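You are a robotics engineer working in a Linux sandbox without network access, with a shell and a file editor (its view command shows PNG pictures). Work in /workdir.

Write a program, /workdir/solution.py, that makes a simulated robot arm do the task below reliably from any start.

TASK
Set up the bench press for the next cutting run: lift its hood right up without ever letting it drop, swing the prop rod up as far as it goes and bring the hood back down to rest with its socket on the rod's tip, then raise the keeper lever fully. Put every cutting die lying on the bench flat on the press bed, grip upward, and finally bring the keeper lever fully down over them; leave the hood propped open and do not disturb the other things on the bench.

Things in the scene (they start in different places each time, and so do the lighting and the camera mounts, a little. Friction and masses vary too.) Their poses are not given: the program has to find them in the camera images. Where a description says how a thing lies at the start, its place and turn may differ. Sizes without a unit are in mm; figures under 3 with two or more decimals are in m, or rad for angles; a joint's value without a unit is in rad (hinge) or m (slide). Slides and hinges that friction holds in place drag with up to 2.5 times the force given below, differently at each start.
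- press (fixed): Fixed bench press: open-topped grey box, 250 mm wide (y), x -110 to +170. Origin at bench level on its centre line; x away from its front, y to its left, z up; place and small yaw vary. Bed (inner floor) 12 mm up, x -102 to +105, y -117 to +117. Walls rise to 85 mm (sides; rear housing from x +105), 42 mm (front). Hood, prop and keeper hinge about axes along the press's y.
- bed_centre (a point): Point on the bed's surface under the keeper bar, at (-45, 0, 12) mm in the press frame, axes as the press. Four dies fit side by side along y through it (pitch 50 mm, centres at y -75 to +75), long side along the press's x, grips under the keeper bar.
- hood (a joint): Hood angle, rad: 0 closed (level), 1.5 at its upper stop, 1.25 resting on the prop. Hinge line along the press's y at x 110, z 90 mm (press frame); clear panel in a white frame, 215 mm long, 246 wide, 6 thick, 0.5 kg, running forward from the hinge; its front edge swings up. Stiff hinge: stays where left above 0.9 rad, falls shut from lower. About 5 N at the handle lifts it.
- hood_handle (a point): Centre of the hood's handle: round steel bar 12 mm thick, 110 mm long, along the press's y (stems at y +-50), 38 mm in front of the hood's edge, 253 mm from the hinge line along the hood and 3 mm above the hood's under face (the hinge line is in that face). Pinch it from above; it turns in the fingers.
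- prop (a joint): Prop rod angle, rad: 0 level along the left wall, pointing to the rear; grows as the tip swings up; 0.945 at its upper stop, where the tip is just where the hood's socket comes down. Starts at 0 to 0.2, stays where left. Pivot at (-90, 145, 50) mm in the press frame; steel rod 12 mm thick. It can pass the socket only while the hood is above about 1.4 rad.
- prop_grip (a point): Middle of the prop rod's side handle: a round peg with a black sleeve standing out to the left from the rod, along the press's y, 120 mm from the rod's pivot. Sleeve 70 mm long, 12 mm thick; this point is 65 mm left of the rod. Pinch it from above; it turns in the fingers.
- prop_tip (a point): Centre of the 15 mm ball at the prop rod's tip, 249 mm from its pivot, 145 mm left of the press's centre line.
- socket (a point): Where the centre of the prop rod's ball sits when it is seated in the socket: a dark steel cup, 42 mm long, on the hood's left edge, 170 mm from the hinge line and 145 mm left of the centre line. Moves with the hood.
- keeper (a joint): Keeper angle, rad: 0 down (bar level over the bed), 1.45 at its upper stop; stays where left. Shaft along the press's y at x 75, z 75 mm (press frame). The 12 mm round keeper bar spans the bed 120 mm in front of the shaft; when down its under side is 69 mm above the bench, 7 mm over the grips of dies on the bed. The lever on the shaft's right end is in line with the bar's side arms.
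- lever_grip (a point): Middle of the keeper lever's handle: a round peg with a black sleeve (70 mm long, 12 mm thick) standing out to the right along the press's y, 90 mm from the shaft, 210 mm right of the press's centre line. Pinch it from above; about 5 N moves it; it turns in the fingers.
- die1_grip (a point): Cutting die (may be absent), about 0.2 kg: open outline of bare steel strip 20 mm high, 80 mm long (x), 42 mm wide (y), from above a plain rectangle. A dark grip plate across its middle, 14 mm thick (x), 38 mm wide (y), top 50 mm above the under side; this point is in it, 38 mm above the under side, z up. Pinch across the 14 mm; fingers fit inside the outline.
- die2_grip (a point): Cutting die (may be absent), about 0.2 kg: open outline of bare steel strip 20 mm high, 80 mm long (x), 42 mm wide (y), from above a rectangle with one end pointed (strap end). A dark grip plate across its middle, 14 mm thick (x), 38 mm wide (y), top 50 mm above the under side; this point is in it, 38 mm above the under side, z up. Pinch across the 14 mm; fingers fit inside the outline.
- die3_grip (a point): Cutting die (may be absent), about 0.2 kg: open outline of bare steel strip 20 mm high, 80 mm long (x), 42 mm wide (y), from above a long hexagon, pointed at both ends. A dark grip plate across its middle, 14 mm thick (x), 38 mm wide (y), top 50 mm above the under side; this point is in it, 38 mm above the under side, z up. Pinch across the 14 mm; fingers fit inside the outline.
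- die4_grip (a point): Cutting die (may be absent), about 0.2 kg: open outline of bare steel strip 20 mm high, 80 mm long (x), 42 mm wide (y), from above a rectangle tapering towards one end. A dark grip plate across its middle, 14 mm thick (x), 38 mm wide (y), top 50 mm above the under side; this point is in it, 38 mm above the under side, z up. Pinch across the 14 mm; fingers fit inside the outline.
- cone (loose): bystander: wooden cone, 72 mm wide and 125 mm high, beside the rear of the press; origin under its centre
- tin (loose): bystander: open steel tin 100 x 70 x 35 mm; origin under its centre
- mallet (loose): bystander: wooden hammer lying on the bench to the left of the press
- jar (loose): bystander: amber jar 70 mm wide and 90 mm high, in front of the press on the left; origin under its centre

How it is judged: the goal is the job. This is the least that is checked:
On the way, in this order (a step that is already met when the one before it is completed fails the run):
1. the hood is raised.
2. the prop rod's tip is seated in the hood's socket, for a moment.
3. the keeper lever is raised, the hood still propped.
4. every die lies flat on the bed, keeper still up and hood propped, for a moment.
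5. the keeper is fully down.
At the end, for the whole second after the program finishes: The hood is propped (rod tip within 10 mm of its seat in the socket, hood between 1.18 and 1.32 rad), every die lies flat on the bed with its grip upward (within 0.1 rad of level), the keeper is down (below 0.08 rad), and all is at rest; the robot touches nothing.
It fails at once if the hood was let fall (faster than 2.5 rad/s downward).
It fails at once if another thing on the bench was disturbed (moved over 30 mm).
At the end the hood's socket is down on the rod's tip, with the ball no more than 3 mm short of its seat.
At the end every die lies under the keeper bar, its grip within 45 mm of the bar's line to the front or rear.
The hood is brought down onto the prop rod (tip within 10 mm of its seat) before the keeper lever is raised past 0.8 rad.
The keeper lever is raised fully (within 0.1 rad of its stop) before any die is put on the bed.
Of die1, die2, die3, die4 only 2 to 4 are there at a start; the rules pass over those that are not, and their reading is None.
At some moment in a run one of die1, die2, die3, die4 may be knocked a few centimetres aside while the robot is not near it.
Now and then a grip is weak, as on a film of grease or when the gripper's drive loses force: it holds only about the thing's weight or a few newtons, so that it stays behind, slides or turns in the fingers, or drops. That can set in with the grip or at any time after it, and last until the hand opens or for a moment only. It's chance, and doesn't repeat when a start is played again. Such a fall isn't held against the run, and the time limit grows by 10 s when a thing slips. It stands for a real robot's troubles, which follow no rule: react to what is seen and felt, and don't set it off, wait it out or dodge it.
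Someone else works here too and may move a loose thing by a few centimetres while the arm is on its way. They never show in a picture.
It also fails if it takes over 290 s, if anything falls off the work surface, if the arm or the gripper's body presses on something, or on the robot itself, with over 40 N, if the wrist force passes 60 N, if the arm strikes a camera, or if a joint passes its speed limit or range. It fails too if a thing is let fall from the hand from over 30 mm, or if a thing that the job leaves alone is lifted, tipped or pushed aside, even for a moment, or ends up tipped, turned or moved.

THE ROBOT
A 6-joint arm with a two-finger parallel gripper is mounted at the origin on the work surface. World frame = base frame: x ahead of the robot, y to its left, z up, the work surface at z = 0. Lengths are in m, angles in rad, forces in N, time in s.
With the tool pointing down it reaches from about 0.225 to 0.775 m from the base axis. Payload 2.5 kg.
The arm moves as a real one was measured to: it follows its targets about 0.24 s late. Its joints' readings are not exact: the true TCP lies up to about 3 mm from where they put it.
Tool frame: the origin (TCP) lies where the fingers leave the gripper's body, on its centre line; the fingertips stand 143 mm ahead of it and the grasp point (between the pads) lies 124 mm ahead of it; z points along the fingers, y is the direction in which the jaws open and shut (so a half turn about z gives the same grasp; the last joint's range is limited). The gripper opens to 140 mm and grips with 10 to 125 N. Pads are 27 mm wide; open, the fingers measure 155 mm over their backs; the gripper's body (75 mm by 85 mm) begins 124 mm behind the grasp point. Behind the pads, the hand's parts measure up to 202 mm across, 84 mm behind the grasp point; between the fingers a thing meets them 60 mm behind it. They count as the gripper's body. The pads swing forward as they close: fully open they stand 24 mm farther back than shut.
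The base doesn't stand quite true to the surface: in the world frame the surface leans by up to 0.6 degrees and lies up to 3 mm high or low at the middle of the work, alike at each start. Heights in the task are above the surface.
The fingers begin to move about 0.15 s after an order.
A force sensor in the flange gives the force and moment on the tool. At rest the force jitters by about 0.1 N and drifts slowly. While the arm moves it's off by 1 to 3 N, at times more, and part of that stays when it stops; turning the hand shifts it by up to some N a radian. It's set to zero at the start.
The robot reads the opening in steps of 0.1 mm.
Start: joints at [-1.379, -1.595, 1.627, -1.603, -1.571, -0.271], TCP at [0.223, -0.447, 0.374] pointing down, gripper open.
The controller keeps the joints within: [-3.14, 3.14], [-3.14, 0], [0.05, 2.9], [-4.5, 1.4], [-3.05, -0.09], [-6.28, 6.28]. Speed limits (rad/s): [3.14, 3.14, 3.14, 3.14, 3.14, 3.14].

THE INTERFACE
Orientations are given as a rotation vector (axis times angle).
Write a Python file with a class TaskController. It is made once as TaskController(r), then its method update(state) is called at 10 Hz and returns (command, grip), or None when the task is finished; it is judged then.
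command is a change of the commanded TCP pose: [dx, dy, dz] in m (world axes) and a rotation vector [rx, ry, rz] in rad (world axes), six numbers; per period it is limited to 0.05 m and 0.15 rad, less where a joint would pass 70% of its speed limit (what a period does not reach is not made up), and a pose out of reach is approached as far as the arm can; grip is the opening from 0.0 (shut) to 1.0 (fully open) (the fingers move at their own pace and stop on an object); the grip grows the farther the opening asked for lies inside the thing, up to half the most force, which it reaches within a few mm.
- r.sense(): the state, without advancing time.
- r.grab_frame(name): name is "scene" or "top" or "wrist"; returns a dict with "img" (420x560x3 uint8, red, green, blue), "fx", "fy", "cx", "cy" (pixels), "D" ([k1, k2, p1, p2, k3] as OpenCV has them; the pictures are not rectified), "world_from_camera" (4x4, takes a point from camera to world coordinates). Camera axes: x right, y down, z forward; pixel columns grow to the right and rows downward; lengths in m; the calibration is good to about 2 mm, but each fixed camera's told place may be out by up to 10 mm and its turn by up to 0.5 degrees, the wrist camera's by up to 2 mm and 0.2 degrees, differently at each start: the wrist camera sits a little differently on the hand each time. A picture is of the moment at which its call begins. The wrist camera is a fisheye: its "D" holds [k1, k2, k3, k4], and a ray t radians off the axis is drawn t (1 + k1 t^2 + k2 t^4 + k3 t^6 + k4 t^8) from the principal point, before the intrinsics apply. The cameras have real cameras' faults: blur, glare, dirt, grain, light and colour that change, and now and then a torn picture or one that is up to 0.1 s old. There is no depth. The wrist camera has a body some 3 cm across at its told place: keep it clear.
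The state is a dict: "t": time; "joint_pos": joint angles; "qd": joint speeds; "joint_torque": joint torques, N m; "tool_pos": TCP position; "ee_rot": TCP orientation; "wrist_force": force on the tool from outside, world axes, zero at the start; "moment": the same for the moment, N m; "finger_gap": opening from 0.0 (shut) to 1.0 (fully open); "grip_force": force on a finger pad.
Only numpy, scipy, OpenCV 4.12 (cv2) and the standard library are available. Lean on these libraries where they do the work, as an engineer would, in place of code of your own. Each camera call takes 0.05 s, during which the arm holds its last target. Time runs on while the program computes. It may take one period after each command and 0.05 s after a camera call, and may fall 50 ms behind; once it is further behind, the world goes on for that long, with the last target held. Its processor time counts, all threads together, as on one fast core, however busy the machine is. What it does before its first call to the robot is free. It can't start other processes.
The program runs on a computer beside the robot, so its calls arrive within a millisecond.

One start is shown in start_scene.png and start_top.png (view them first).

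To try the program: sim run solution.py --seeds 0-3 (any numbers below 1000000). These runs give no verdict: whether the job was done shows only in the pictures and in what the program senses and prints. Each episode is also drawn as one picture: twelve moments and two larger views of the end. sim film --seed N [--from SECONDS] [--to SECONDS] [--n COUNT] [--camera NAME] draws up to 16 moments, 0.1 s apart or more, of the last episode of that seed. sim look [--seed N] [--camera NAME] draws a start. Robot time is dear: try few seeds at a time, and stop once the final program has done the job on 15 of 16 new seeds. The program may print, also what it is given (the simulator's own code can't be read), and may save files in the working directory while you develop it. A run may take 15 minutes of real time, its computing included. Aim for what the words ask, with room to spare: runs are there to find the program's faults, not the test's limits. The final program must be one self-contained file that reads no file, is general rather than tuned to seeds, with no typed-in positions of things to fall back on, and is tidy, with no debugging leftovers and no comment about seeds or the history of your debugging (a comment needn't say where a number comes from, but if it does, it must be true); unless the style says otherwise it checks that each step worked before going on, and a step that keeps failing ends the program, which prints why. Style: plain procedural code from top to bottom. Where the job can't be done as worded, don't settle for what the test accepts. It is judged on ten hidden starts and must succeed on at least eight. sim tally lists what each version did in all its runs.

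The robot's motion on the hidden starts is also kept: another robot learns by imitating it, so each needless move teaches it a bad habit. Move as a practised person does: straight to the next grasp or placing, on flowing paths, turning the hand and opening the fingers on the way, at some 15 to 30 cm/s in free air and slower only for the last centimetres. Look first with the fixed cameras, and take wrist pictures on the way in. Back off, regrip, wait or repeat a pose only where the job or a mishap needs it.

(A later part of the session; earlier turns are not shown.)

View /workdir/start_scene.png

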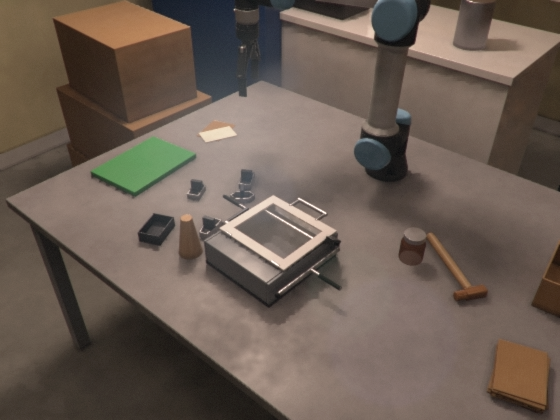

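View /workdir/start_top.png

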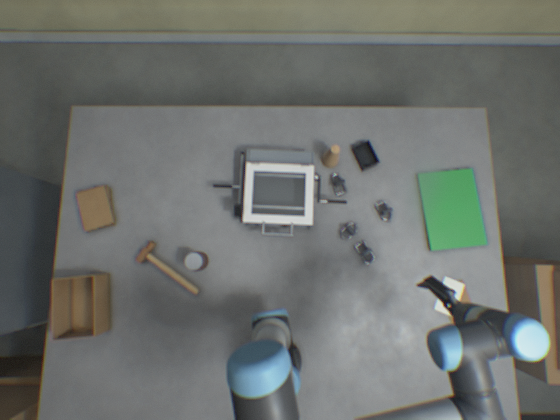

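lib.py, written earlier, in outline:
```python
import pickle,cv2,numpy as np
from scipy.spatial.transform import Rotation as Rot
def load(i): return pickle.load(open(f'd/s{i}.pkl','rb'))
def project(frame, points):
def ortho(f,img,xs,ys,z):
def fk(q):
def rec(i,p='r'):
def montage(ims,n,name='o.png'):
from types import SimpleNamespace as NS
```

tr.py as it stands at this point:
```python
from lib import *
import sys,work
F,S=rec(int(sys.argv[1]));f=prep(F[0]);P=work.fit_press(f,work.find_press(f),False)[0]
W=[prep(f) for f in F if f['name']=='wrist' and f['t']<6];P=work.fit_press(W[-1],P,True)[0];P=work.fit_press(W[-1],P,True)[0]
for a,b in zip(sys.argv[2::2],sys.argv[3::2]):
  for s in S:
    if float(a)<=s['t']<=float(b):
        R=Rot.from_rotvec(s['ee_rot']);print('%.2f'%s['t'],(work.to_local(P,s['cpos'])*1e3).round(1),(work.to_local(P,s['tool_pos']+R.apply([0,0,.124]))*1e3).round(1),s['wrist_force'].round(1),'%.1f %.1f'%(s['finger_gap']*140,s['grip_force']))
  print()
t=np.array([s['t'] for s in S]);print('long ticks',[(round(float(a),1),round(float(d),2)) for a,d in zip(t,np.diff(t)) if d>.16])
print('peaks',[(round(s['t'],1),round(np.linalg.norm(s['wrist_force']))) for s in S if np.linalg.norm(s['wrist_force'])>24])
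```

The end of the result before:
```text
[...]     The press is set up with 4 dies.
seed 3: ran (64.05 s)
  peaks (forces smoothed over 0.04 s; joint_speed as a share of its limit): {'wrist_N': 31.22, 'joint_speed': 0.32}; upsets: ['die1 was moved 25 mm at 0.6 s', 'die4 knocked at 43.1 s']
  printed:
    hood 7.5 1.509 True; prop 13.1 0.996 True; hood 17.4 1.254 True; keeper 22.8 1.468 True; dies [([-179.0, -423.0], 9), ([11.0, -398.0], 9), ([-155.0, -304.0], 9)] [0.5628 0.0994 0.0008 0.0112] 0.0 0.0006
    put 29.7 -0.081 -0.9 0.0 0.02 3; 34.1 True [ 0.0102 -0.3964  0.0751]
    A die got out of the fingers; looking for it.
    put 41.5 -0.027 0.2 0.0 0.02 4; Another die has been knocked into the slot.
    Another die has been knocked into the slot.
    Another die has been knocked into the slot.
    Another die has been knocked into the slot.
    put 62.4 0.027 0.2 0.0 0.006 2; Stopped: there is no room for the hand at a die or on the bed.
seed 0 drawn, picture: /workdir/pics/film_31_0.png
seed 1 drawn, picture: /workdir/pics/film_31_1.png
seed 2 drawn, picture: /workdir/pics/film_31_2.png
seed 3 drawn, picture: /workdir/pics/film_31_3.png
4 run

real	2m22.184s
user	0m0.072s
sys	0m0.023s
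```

```bash
cd /workdir; cat > bed.py <<'E'
from lib import *
import sys,work
ims=[]
for a in sys.argv[1:]:
    s,t0,t1=map(float,a.split(','));F,S=rec(int(s));f=prep(F[0]);P=work.fit_press(f,work.find_press(f),False)[0]
    W=[prep(f) for f in F if f['name']=='wrist' and f['t']<6];P=work.fit_press(W[-1],P,True)[0];P=work.fit_press(W[-1],P,True)[0]
    for f in F:
        if f['name']=='wrist' and t0<=f['t']<=t1:
            f=prep(f);D=work.dies_on_bed(NS(press=P,held=None),f)
            g=work.plane(np.arange(.09,-.15,-.001),np.arange(.15,-.15,-.001),.032);im=work.sample(f,work.to_world(P,g),'img')
            o=[]
            for q in D:
                L=work.to_local(P,work.to_world(q,work.RIMS[0][0]));cv2.polylines(im,[np.int32(np.c_[.15-L[:,1],.09-L[:,0]]*1000)],True,(255,0,0))
                o.append(((work.to_local(P,q[:3])[:2]*1e3).round().tolist(),round(float(q[3]-P[3]),2),round(float(work.fit_die(f,q)[1]),2),round(float(work.plate_darkness(f,q)),2)))
            print(int(s),'%.2f'%f['t'],o)
            ims.append(cv2.putText(im,'%d %.2f'%(s,f['t']),(3,14),0,.5,(255,255,0),1))
montage(ims[:42],6)
E
python3 bed.py 0,42,46.5 1,40,43 2,57.3,60 3,47.5,49.7
```

View /workdir/o.png

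```text
0 42.05 [([-45.0, -81.0], 3.15, 0.98, 0.52), ([-46.0, -25.0], 3.13, 0.8, 0.46)]
0 42.20 [([-46.0, -26.0], 3.13, 1.0, 0.62), ([-45.0, -81.0], 3.15, 0.98, 0.37)]
0 42.35 [([-46.0, -27.0], 3.15, 1.0, 0.43), ([-45.0, -82.0], 3.17, 0.98, 0.31)]
0 42.50 [([-46.0, -27.0], 3.14, 1.0, 0.38), ([-45.0, -82.0], 3.16, 1.0, 0.28), ([-90.0, -27.0], 3.17, 0.63, 0.56)]
0 42.65 [([-46.0, -27.0], 3.14, 1.0, 0.33), ([-45.0, -82.0], 3.16, 0.98, 0.25)]
0 43.10 [([-46.0, -27.0], 3.14, 1.0, 0.54), ([-45.0, -83.0], 3.17, 0.95, 0.21)]
0 44.45 [([-46.0, -27.0], 3.14, 1.0, 0.68), ([-45.0, -83.0], 3.16, 0.86, 0.22)]
0 44.60 [([-46.0, -27.0], 3.14, 1.0, 0.5), ([-45.0, -82.0], 3.16, 0.81, 0.29)]
0 44.75 [([-46.0, -27.0], 3.14, 1.0, 0.41), ([-45.0, -83.0], 3.16, 0.91, 0.3)]
0 44.90 [([-46.0, -27.0], 3.14, 1.0, 0.41), ([-45.0, -83.0], 3.17, 0.91, 0.31)]
0 45.05 [([-46.0, -27.0], 3.14, 1.0, 0.36), ([-45.0, -83.0], 3.16, 0.91, 0.37)]
0 45.10 [([-46.0, -27.0], 3.14, 1.0, 0.31), ([-45.0, -83.0], 3.15, 0.93, 0.36)]
0 45.15 [([-46.0, -27.0], 3.14, 1.0, 0.3), ([-45.0, -83.0], 3.16, 0.93, 0.41)]
0 46.20 [([-46.0, -26.0], 3.15, 1.0, 0.37), ([-56.0, 29.0], 3.24, 1.0, 0.34), ([-45.0, -82.0], 3.15, 0.98, 0.27)]
0 46.35 [([-46.0, -26.0], 3.14, 1.0, 0.36), ([-56.0, 29.0], 3.24, 1.0, 0.32), ([-45.0, -82.0], 3.16, 0.95, 0.26)]
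1 40.00 [([-44.0, -83.0], 0.01, 0.8, 0.56)]
1 40.15 [([-44.0, -82.0], -0.01, 1.0, 0.55)]
1 40.30 [([-44.0, -82.0], -0.01, 1.0, 0.45), ([-89.0, -82.0], 3.16, 0.63, 0.76)]
1 40.45 [([-44.0, -83.0], -0.01, 1.0, 0.44), ([-88.0, -83.0], 3.16, 0.62, 0.76)]
1 40.90 [([-44.0, -83.0], -0.01, 1.0, 0.4), ([-89.0, -81.0], 3.11, 0.7, 0.76)]
1 41.95 [([-44.0, -83.0], -0.01, 1.0, 0.62), ([-89.0, -82.0], 3.12, 0.64, 0.78)]
2 57.90 [([-45.0, 26.0], 3.13, 1.0, 0.37), ([-57.0, -27.0], 3.27, 1.0, 0.4), ([-57.0, -81.0], 3.25, 1.0, 0.43)]
2 58.05 [([-45.0, 27.0], 3.14, 1.0, 0.57), ([-57.0, -27.0], 3.27, 1.0, 0.53), ([-58.0, -81.0], 3.24, 1.0, 0.54)]
2 58.20 [([-45.0, 27.0], 3.15, 1.0, 0.41), ([-57.0, -27.0], 3.26, 1.0, 0.35), ([-58.0, -81.0], 3.24, 1.0, 0.39)]
2 58.35 [([-45.0, 27.0], 3.14, 1.0, 0.63), ([-57.0, -25.0], 3.27, 1.0, 0.61), ([-62.0, -70.0], 3.27, 1.0, 0.45)]
2 58.50 [([-45.0, 27.0], 3.14, 1.0, 0.63), ([-57.0, -26.0], 3.26, 1.0, 0.65), ([-62.0, -70.0], 3.27, 1.0, 0.52)]
2 58.55 [([-45.0, 27.0], 3.14, 1.0, 0.61), ([-57.0, -26.0], 3.26, 1.0, 0.65), ([-62.0, -70.0], 3.27, 1.0, 0.51)]
2 59.40 [([-45.0, 28.0], 3.14, 1.0, 0.69), ([-58.0, -24.0], 3.27, 0.96, 0.64), ([-49.0, 83.0], 3.12, 0.98, 0.21), ([-62.0, -69.0], 3.27, 0.97, 0.5)]
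2 59.55 [([-45.0, 27.0], 3.14, 1.0, 0.71), ([-57.0, -25.0], 3.26, 0.96, 0.6), ([-49.0, 83.0], 3.1, 0.98, 0.26), ([-62.0, -69.0], 3.27, 0.97, 0.5)]
3 47.90 []
3 48.35 []
3 48.80 [([-44.0, -81.0], 3.15, 1.0, 0.62)]
3 48.95 [([-44.0, -80.0], 3.14, 1.0, 0.62), ([-47.0, 4.0], 3.29, 0.64, 0.57)]
3 49.10 [([-44.0, -80.0], 3.13, 1.0, 0.52), ([-42.0, 28.0], 3.2, 0.67, 0.65)]
3 49.25 [([-44.0, -81.0], 3.13, 1.0, 0.5)]
3 49.40 [([-45.0, -80.0], 3.14, 1.0, 0.56), ([-63.0, 39.0], 0.12, 0.61, 0.67)]
3 49.55 [([-45.0, -80.0], 3.14, 1.0, 0.6), ([-63.0, 39.0], 0.13, 0.65, 0.59)]
```

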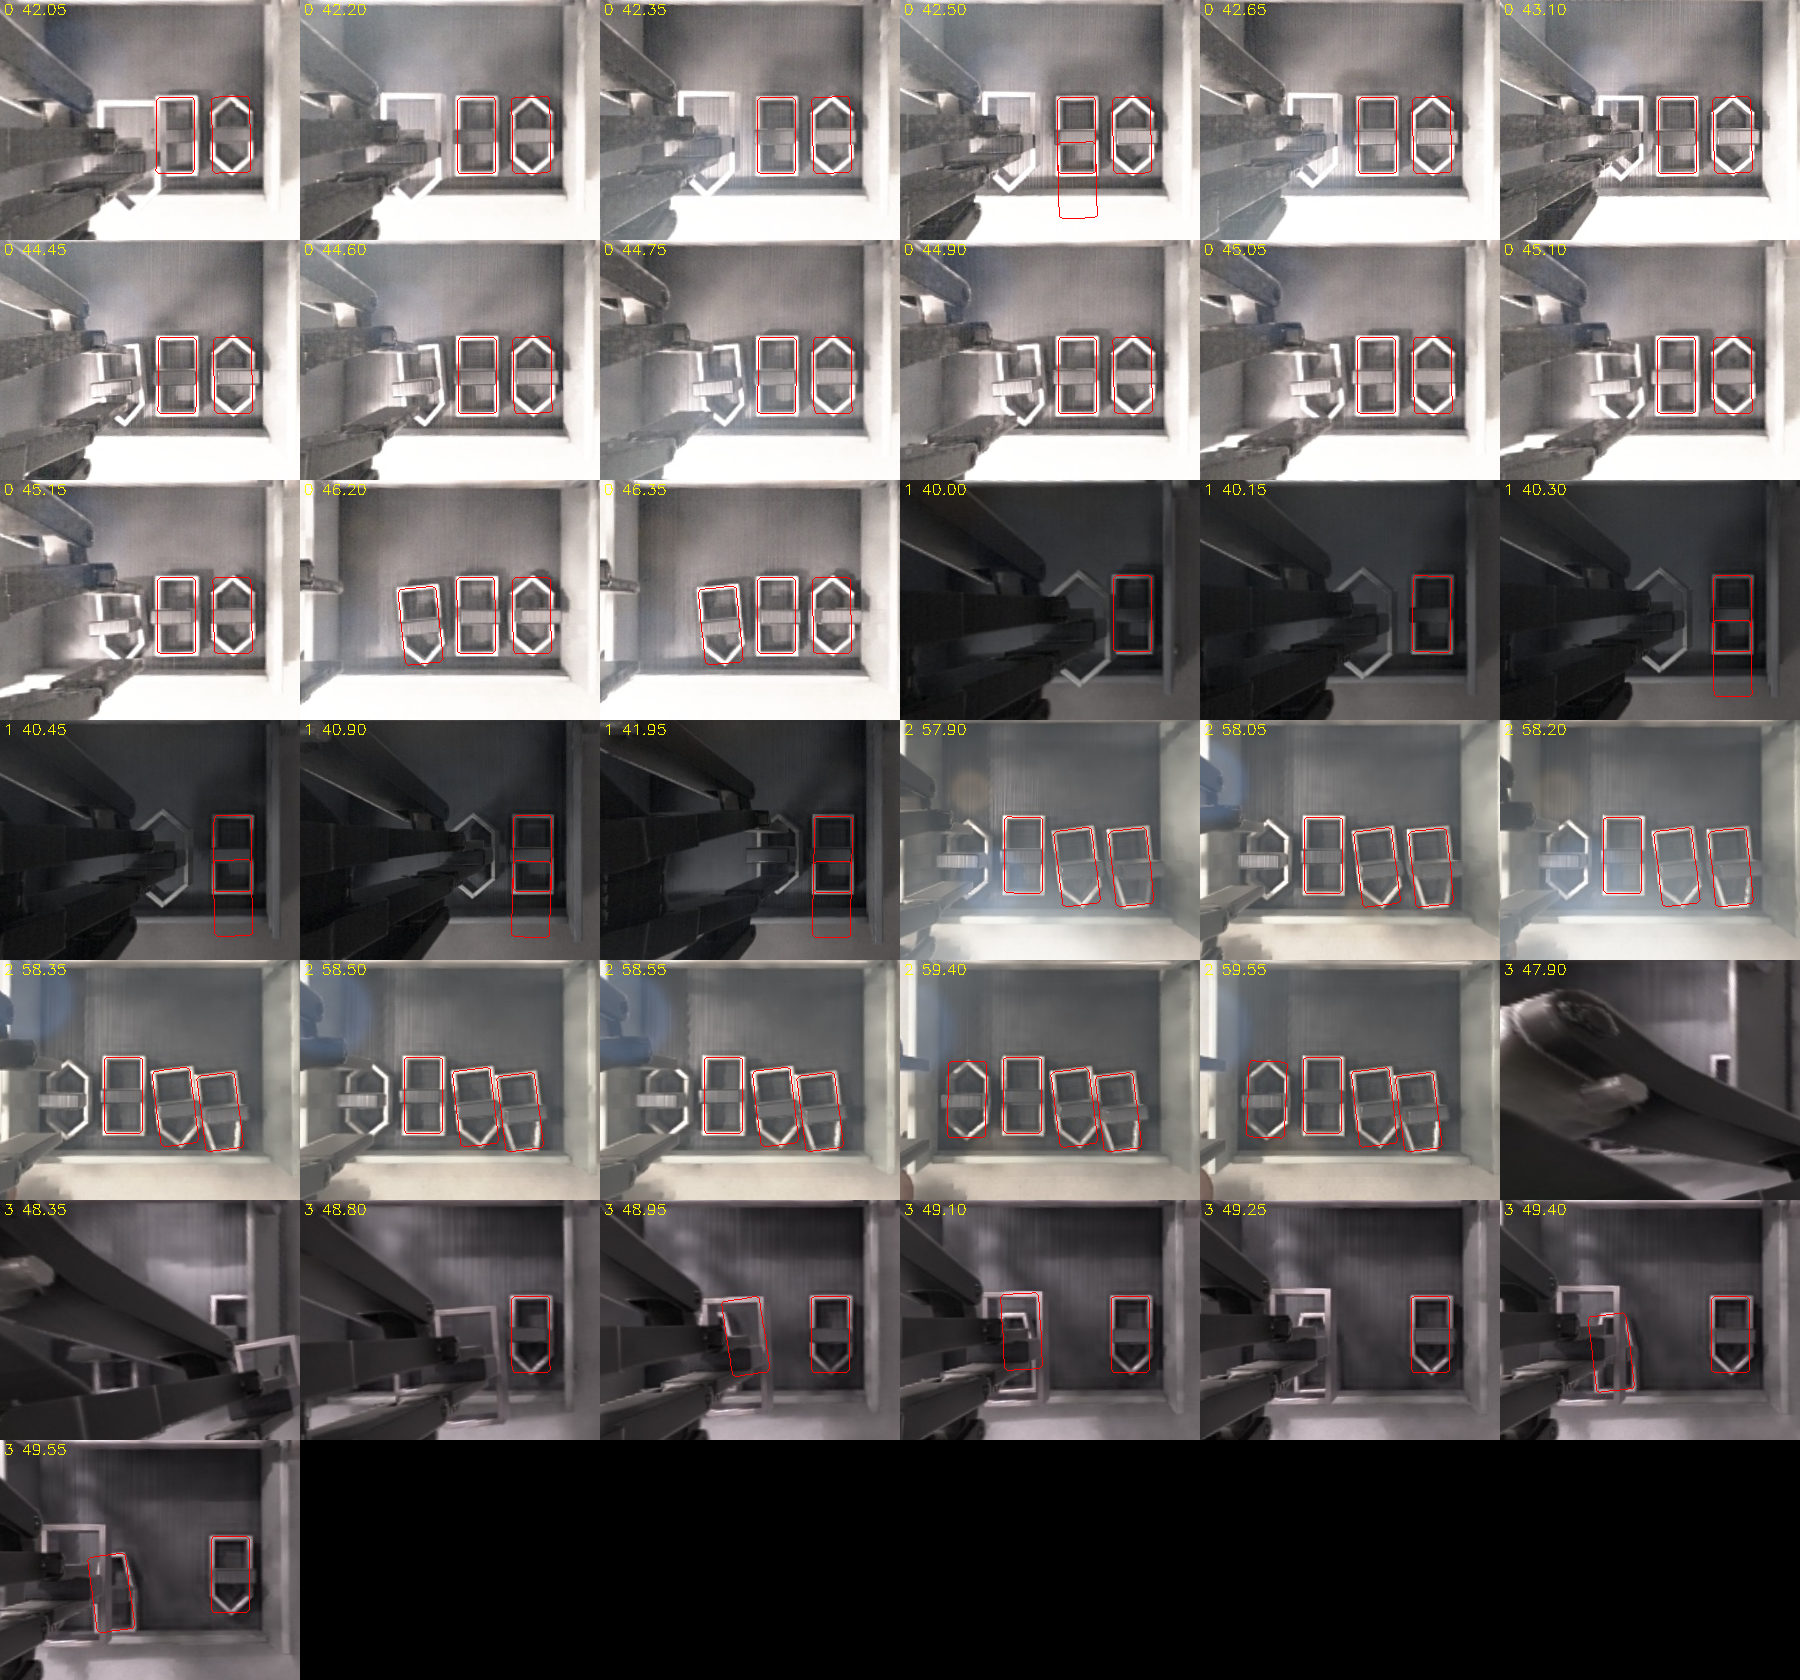

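```bash
cd /workdir; python3 tr.py 1 25.2 28.5; python3 tr.py 3 33 34.3; python3 tr.py 2 20 23; python3 tr.py 0
```

```text
25.20 [-169.5 -212.1   40. ] [-169.3 -212.2   53.8] [2.  2.5 0.3] 42.0 0.0
25.30 [-169.5 -212.1   40. ] [-169.4 -212.1   47.2] [ 2.3  2.5 -0. ] 42.0 0.0
25.40 [-169.5 -212.1   40. ] [-169.4 -212.1   43.4] [ 1.7  2.2 -0. ] 42.0 0.0
25.50 [-169.5 -212.1   40. ] [-169.5 -212.1   41.5] [ 1.9  2.2 -0.4] 42.0 0.0
25.60 [-169.5 -212.1   40. ] [-169.5 -212.1   40.6] [2.1 2.5 0.1] 32.1 0.0
25.70 [-169.5 -212.1   40. ] [-169.3 -212.2   40.4] [2.1 3.6 3.8] 13.1 25.6
25.80 [-169.5 -212.1   48. ] [-169.3 -212.2   40.4] [1.2 4.1 6.8] 13.0 27.3
25.90 [-169.5 -212.1   64. ] [-169.4 -212.2   40.5] [ 2.7  2.5 -0.8] 13.0 26.9
26.05 [-169.5 -212.1   88. ] [-169.6 -211.9   44.3] [ 2.9  1.8 -2.9] 13.0 26.2
26.15 [-169.5 -212.1  115. ] [-169.7 -211.9   51.7] [ 1.4  2.4 -3.6] 13.0 24.6
26.25 [-167.8 -210.4  141.6] [-169.4 -212.1   65.9] [ 2.8  1.8 -3.2] 12.7 19.9
26.35 [-152.2 -203.   146.5] [-168.9 -212.5   86.2] [ 2.   1.7 -0.8] 12.0 0.0
26.45 [-131.8 -193.4  152.9] [-167.5 -212.2  109.3] [0.7 1.8 0.3] 12.0 0.0
26.55 [-111.3 -183.8  159.2] [-161.6 -209.3  127.7] [0.3 1.1 0.4] 21.9 0.0
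26.65 [ -90.9 -174.2  165.6] [-149.8 -203.3  140. ] [0.8 0.7 1.3] 41.6 0.0
26.75 [ -74.6 -166.5  170.7] [-133.5 -195.6  149.2] [-0.5  0.6 -0. ] 42.0 0.0
26.85 [ -63.1 -161.2  174.3] [-115.1 -187.   156.9] [-0.2  0.5  0.3] 42.0 0.0
26.95 [ -55.1 -157.4  176.8] [ -97.1 -178.4  163.4] [-0.1  1.3  0.7] 42.0 0.0
27.05 [ -49.5 -154.8  178.6] [ -81.5 -170.8  168.5] [-0.7  0.4  0.7] 42.0 0.0
27.15 [ -45.6 -152.9  179.8] [ -69.1 -164.7  172.5] [-0.6 -1.  -0.1] 42.0 0.0
27.25 [ -45.1 -152.7  180. ] [ -59.8 -160.   175.4] [-1.3 -0.3  0.2] 42.0 0.0
27.35 [ -45.1 -152.7  180. ] [ -53.1 -156.7  177.5] [-1.6 -0.3  0.7] 42.0 0.0
27.45 [ -45.1 -152.7  180. ] [ -49.  -154.6  178.8] [-1.4 -0.5 -0.8] 42.0 0.0
27.60 [ -52.4 -156.   178.8] [ -46.3 -153.3  179.6] [-1.8 -0.7  0.1] 42.0 0.0
27.75 [ -66.8 -162.5  176.6] [ -45.7 -153.   179.8] [-1.7 -0.4  0.3] 42.0 0.0
27.90 [ -84.2 -170.4  174. ] [ -49.4 -154.6  179.3] [-0.7 -0.2 -0.5] 42.0 0.0
28.00 [-101.5 -178.3  171.3] [ -56.  -157.7  178.3] [-0.2 -0.9  0.7] 42.0 0.0
28.10 [-118.9 -186.2  168.7] [ -67.4 -163.1  176.6] [0.3 0.8 0.5] 42.0 0.0
28.20 [-143.9 -195.6  164.8] [ -81.9 -169.9  174.5] [ 0.3  0.8 -0.3] 42.0 0.0
28.35 [-161.6 -203.3  154.7] [-104.5 -180.3  171.1] [2.1 0.5 0.1] 42.0 0.0
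28.45 [-170.7 -206.8  138.6] [-120.7 -187.2  168.5] [1.8 0.8 0.2] 42.0 0.0

long ticks [(0.0, 0.2)]
peaks [(12.9, 32), (22.6, 25), (22.6, 34), (41.8, 28)]
33.00 [  11.7 -395.9   40.5] [  11.8 -396.2   54.3] [ 0.3 -1.5 -0.7] 42.0 0.0
33.10 [  11.7 -395.9   40.5] [  11.7 -396.    47.8] [ 0.4 -1.5 -0.3] 42.0 0.0
33.20 [  11.7 -395.9   40.5] [  11.7 -395.9   43.9] [ 0.3 -1.6 -1.2] 42.0 0.0
33.30 [  11.7 -395.9   40.5] [  11.7 -395.9   42. ] [ 0.9 -1.1 -0.9] 42.0 0.0
33.40 [  11.7 -395.9   40.5] [  11.7 -395.9   41.1] [ 0.5 -1.9 -0.8] 32.1 0.0
33.50 [  11.7 -395.9   40.5] [  11.8 -396.    40.9] [-1.9 -1.6  4.2] 13.1 24.1
33.60 [  11.7 -395.9   48.5] [  11.8 -396.    41. ] [-0.5 -1.1  4. ] 13.0 26.0
33.70 [  11.7 -395.9   64.5] [  11.8 -396.    41. ] [ 0.3 -1.7 -0.8] 13.0 26.0
33.85 [  11.  -395.9   79.6] [  11.5 -395.8   44.8] [ 0.2 -0.7 -3.6] 13.0 24.8
33.95 [   8.  -395.9   91.3] [  11.5 -395.8   51.9] [ 0.8 -1.7 -3.7] 12.9 22.4
34.05 [   2.6 -395.6  102.3] [  11.4 -395.9   63.2] [ 1.5 -1.6 -2.3] 12.7 18.7
34.15 [   2.6 -395.6  120.3] [  10.2 -396.1   75.6] [ 0.7 -1.8 -0.9] 12.0 0.0
34.25 [   2.9 -393.6  144.3] [   7.5 -396.    87.7] [ 0.9 -1.1 -1.2] 12.0 0.0

long ticks [(0.0, 0.2)]
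peaks [(13.2, 34), (22.9, 29), (29.8, 30), (41.5, 28), (53.6, 27), (62.5, 28)]
20.00 [ -13.5 -210.    78. ] [ -14.5 -210.1   85.6] [-1.  -1.4 -0.6] 42.0 0.0
20.10 [ -13.5 -210.    78. ] [ -14.1 -210.1   81.8] [-1.5 -1.3 -0.4] 42.0 0.0
20.20 [ -13.5 -210.    78. ] [ -13.8 -210.    79.7] [-1.4 -1.1 -0.2] 42.0 0.0
20.30 [ -13.5 -210.    78. ] [ -13.7 -210.    78.7] [-1.4 -1.3 -0.1] 32.1 0.0
20.40 [ -13.5 -210.    78. ] [ -13.3 -210.    78.5] [ 1.3 -1.3  0.9] 10.4 24.3
20.50 [ -13.1 -210.    82.5] [ -13.2 -210.    78.5] [-0.6 -0.6  3.9] 10.1 28.4
20.60 [ -12.6 -210.    90.5] [ -13.2 -210.    78.5] [ 0.5 -1.   0.9] 10.1 28.2
20.70 [ -10.8 -210.1  100.4] [ -13.3 -210.    79.5] [  7.   -2.9 -10.6] 10.0 27.5
20.80 [  -7.6 -210.1  110. ] [ -13.  -209.9   83.4] [  8.4  -3.5 -13. ] 10.0 27.3
20.90 [  -3.4 -210.2  119.2] [ -12.1 -210.    90. ] [  8.4  -3.9 -14.2] 10.0 27.1
21.00 [   1.9 -210.2  127.9] [ -10.3 -210.    98.2] [  7.6  -2.3 -13.8] 10.0 26.9
21.10 [   8.  -210.2  136. ] [  -7.6 -210.   106.8] [  5.7  -1.4 -14.2] 10.0 26.7
21.20 [  14.9 -210.2  143.5] [  -4.  -210.   115.5] [  1.2  -1.7 -13.8] 10.0 26.5
21.30 [  22.7 -210.2  150.3] [   0.6 -210.   123.9] [ -1.   -0.2 -12.9] 10.0 26.5
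21.40 [  31.1 -210.2  156.3] [   6.  -210.   131.9] [-7.8  0.1 -9.2] 10.0 26.7
21.50 [  40.1 -210.2  161.4] [  12.4 -210.   139.5] [-12.4   1.6  -3.9] 10.0 26.9
21.60 [  48.5 -210.1  165. ] [  19.8 -210.   146.7] [-17.4   2.    3.1] 10.0 27.3
21.70 [  54.2 -210.1  166.6] [  28.  -210.   153.2] [-18.2   2.6   7.7] 10.0 27.4
21.80 [  57.9 -210.   167.6] [  36.6 -210.   158.7] [-16.9   2.7   8.7] 10.0 27.2
21.90 [  60.4 -210.   168.3] [  44.2 -210.   162.6] [-14.7   1.9   9.5] 10.0 26.8
22.00 [  62.  -210.   168.6] [  50.3 -210.   165.1] [-13.4   1.4   7.2] 10.0 26.4
22.10 [  63.2 -209.9  169. ] [  54.7 -210.   166.6] [-12.6   1.5   7.1] 10.0 26.2
22.20 [  64.4 -209.9  169.3] [  57.8 -209.9  167.6] [-13.    1.9   7.2] 10.0 26.2
22.30 [  65.7 -209.8  169.6] [  60.  -209.9  168.2] [-11.9   1.1   6.3] 10.0 26.0
22.40 [  66.9 -209.8  169.8] [  61.7 -209.9  168.6] [-11.2  -0.    6. ] 10.0 25.9
22.50 [  68.2 -209.9  170. ] [  63.1 -209.9  168.9] [-12.3  -0.6   4.5] 10.0 25.9
22.60 [  69.5 -209.9  170.2] [  64.5 -209.9  169.3] [-11.2  -1.    4. ] 10.0 25.8
22.70 [  70.7 -209.9  170.3] [  65.7 -209.9  169.4] [-11.7  -0.3   5. ] 10.0 25.8
22.80 [  66.4 -209.9  169.5] [  66.4 -209.9  169.5] [-23.3   1.1  10.5] 10.0 27.0
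22.90 [  66.4 -209.9  169.5] [  66.8 -209.9  169.6] [-31.8   2.8  15.6] 10.0 27.9
23.00 [  66.4 -209.9  177.5] [  67.7 -209.9  169.9] [-0.8 -1.5  1.1] 19.9 0.0

long ticks [(0.0, 0.2), (58.5, 0.2)]
peaks [(13.2, 24), (22.8, 26), (22.9, 36), (29.6, 36), (38.3, 26), (47.4, 32), (64.6, 28), (64.7, 45)]
long ticks [(0.0, 0.2), (37.0, 0.25), (45.0, 0.25)]
peaks [(4.2, 24), (12.3, 30), (12.4, 40), (28.5, 26), (44.0, 27)]
```

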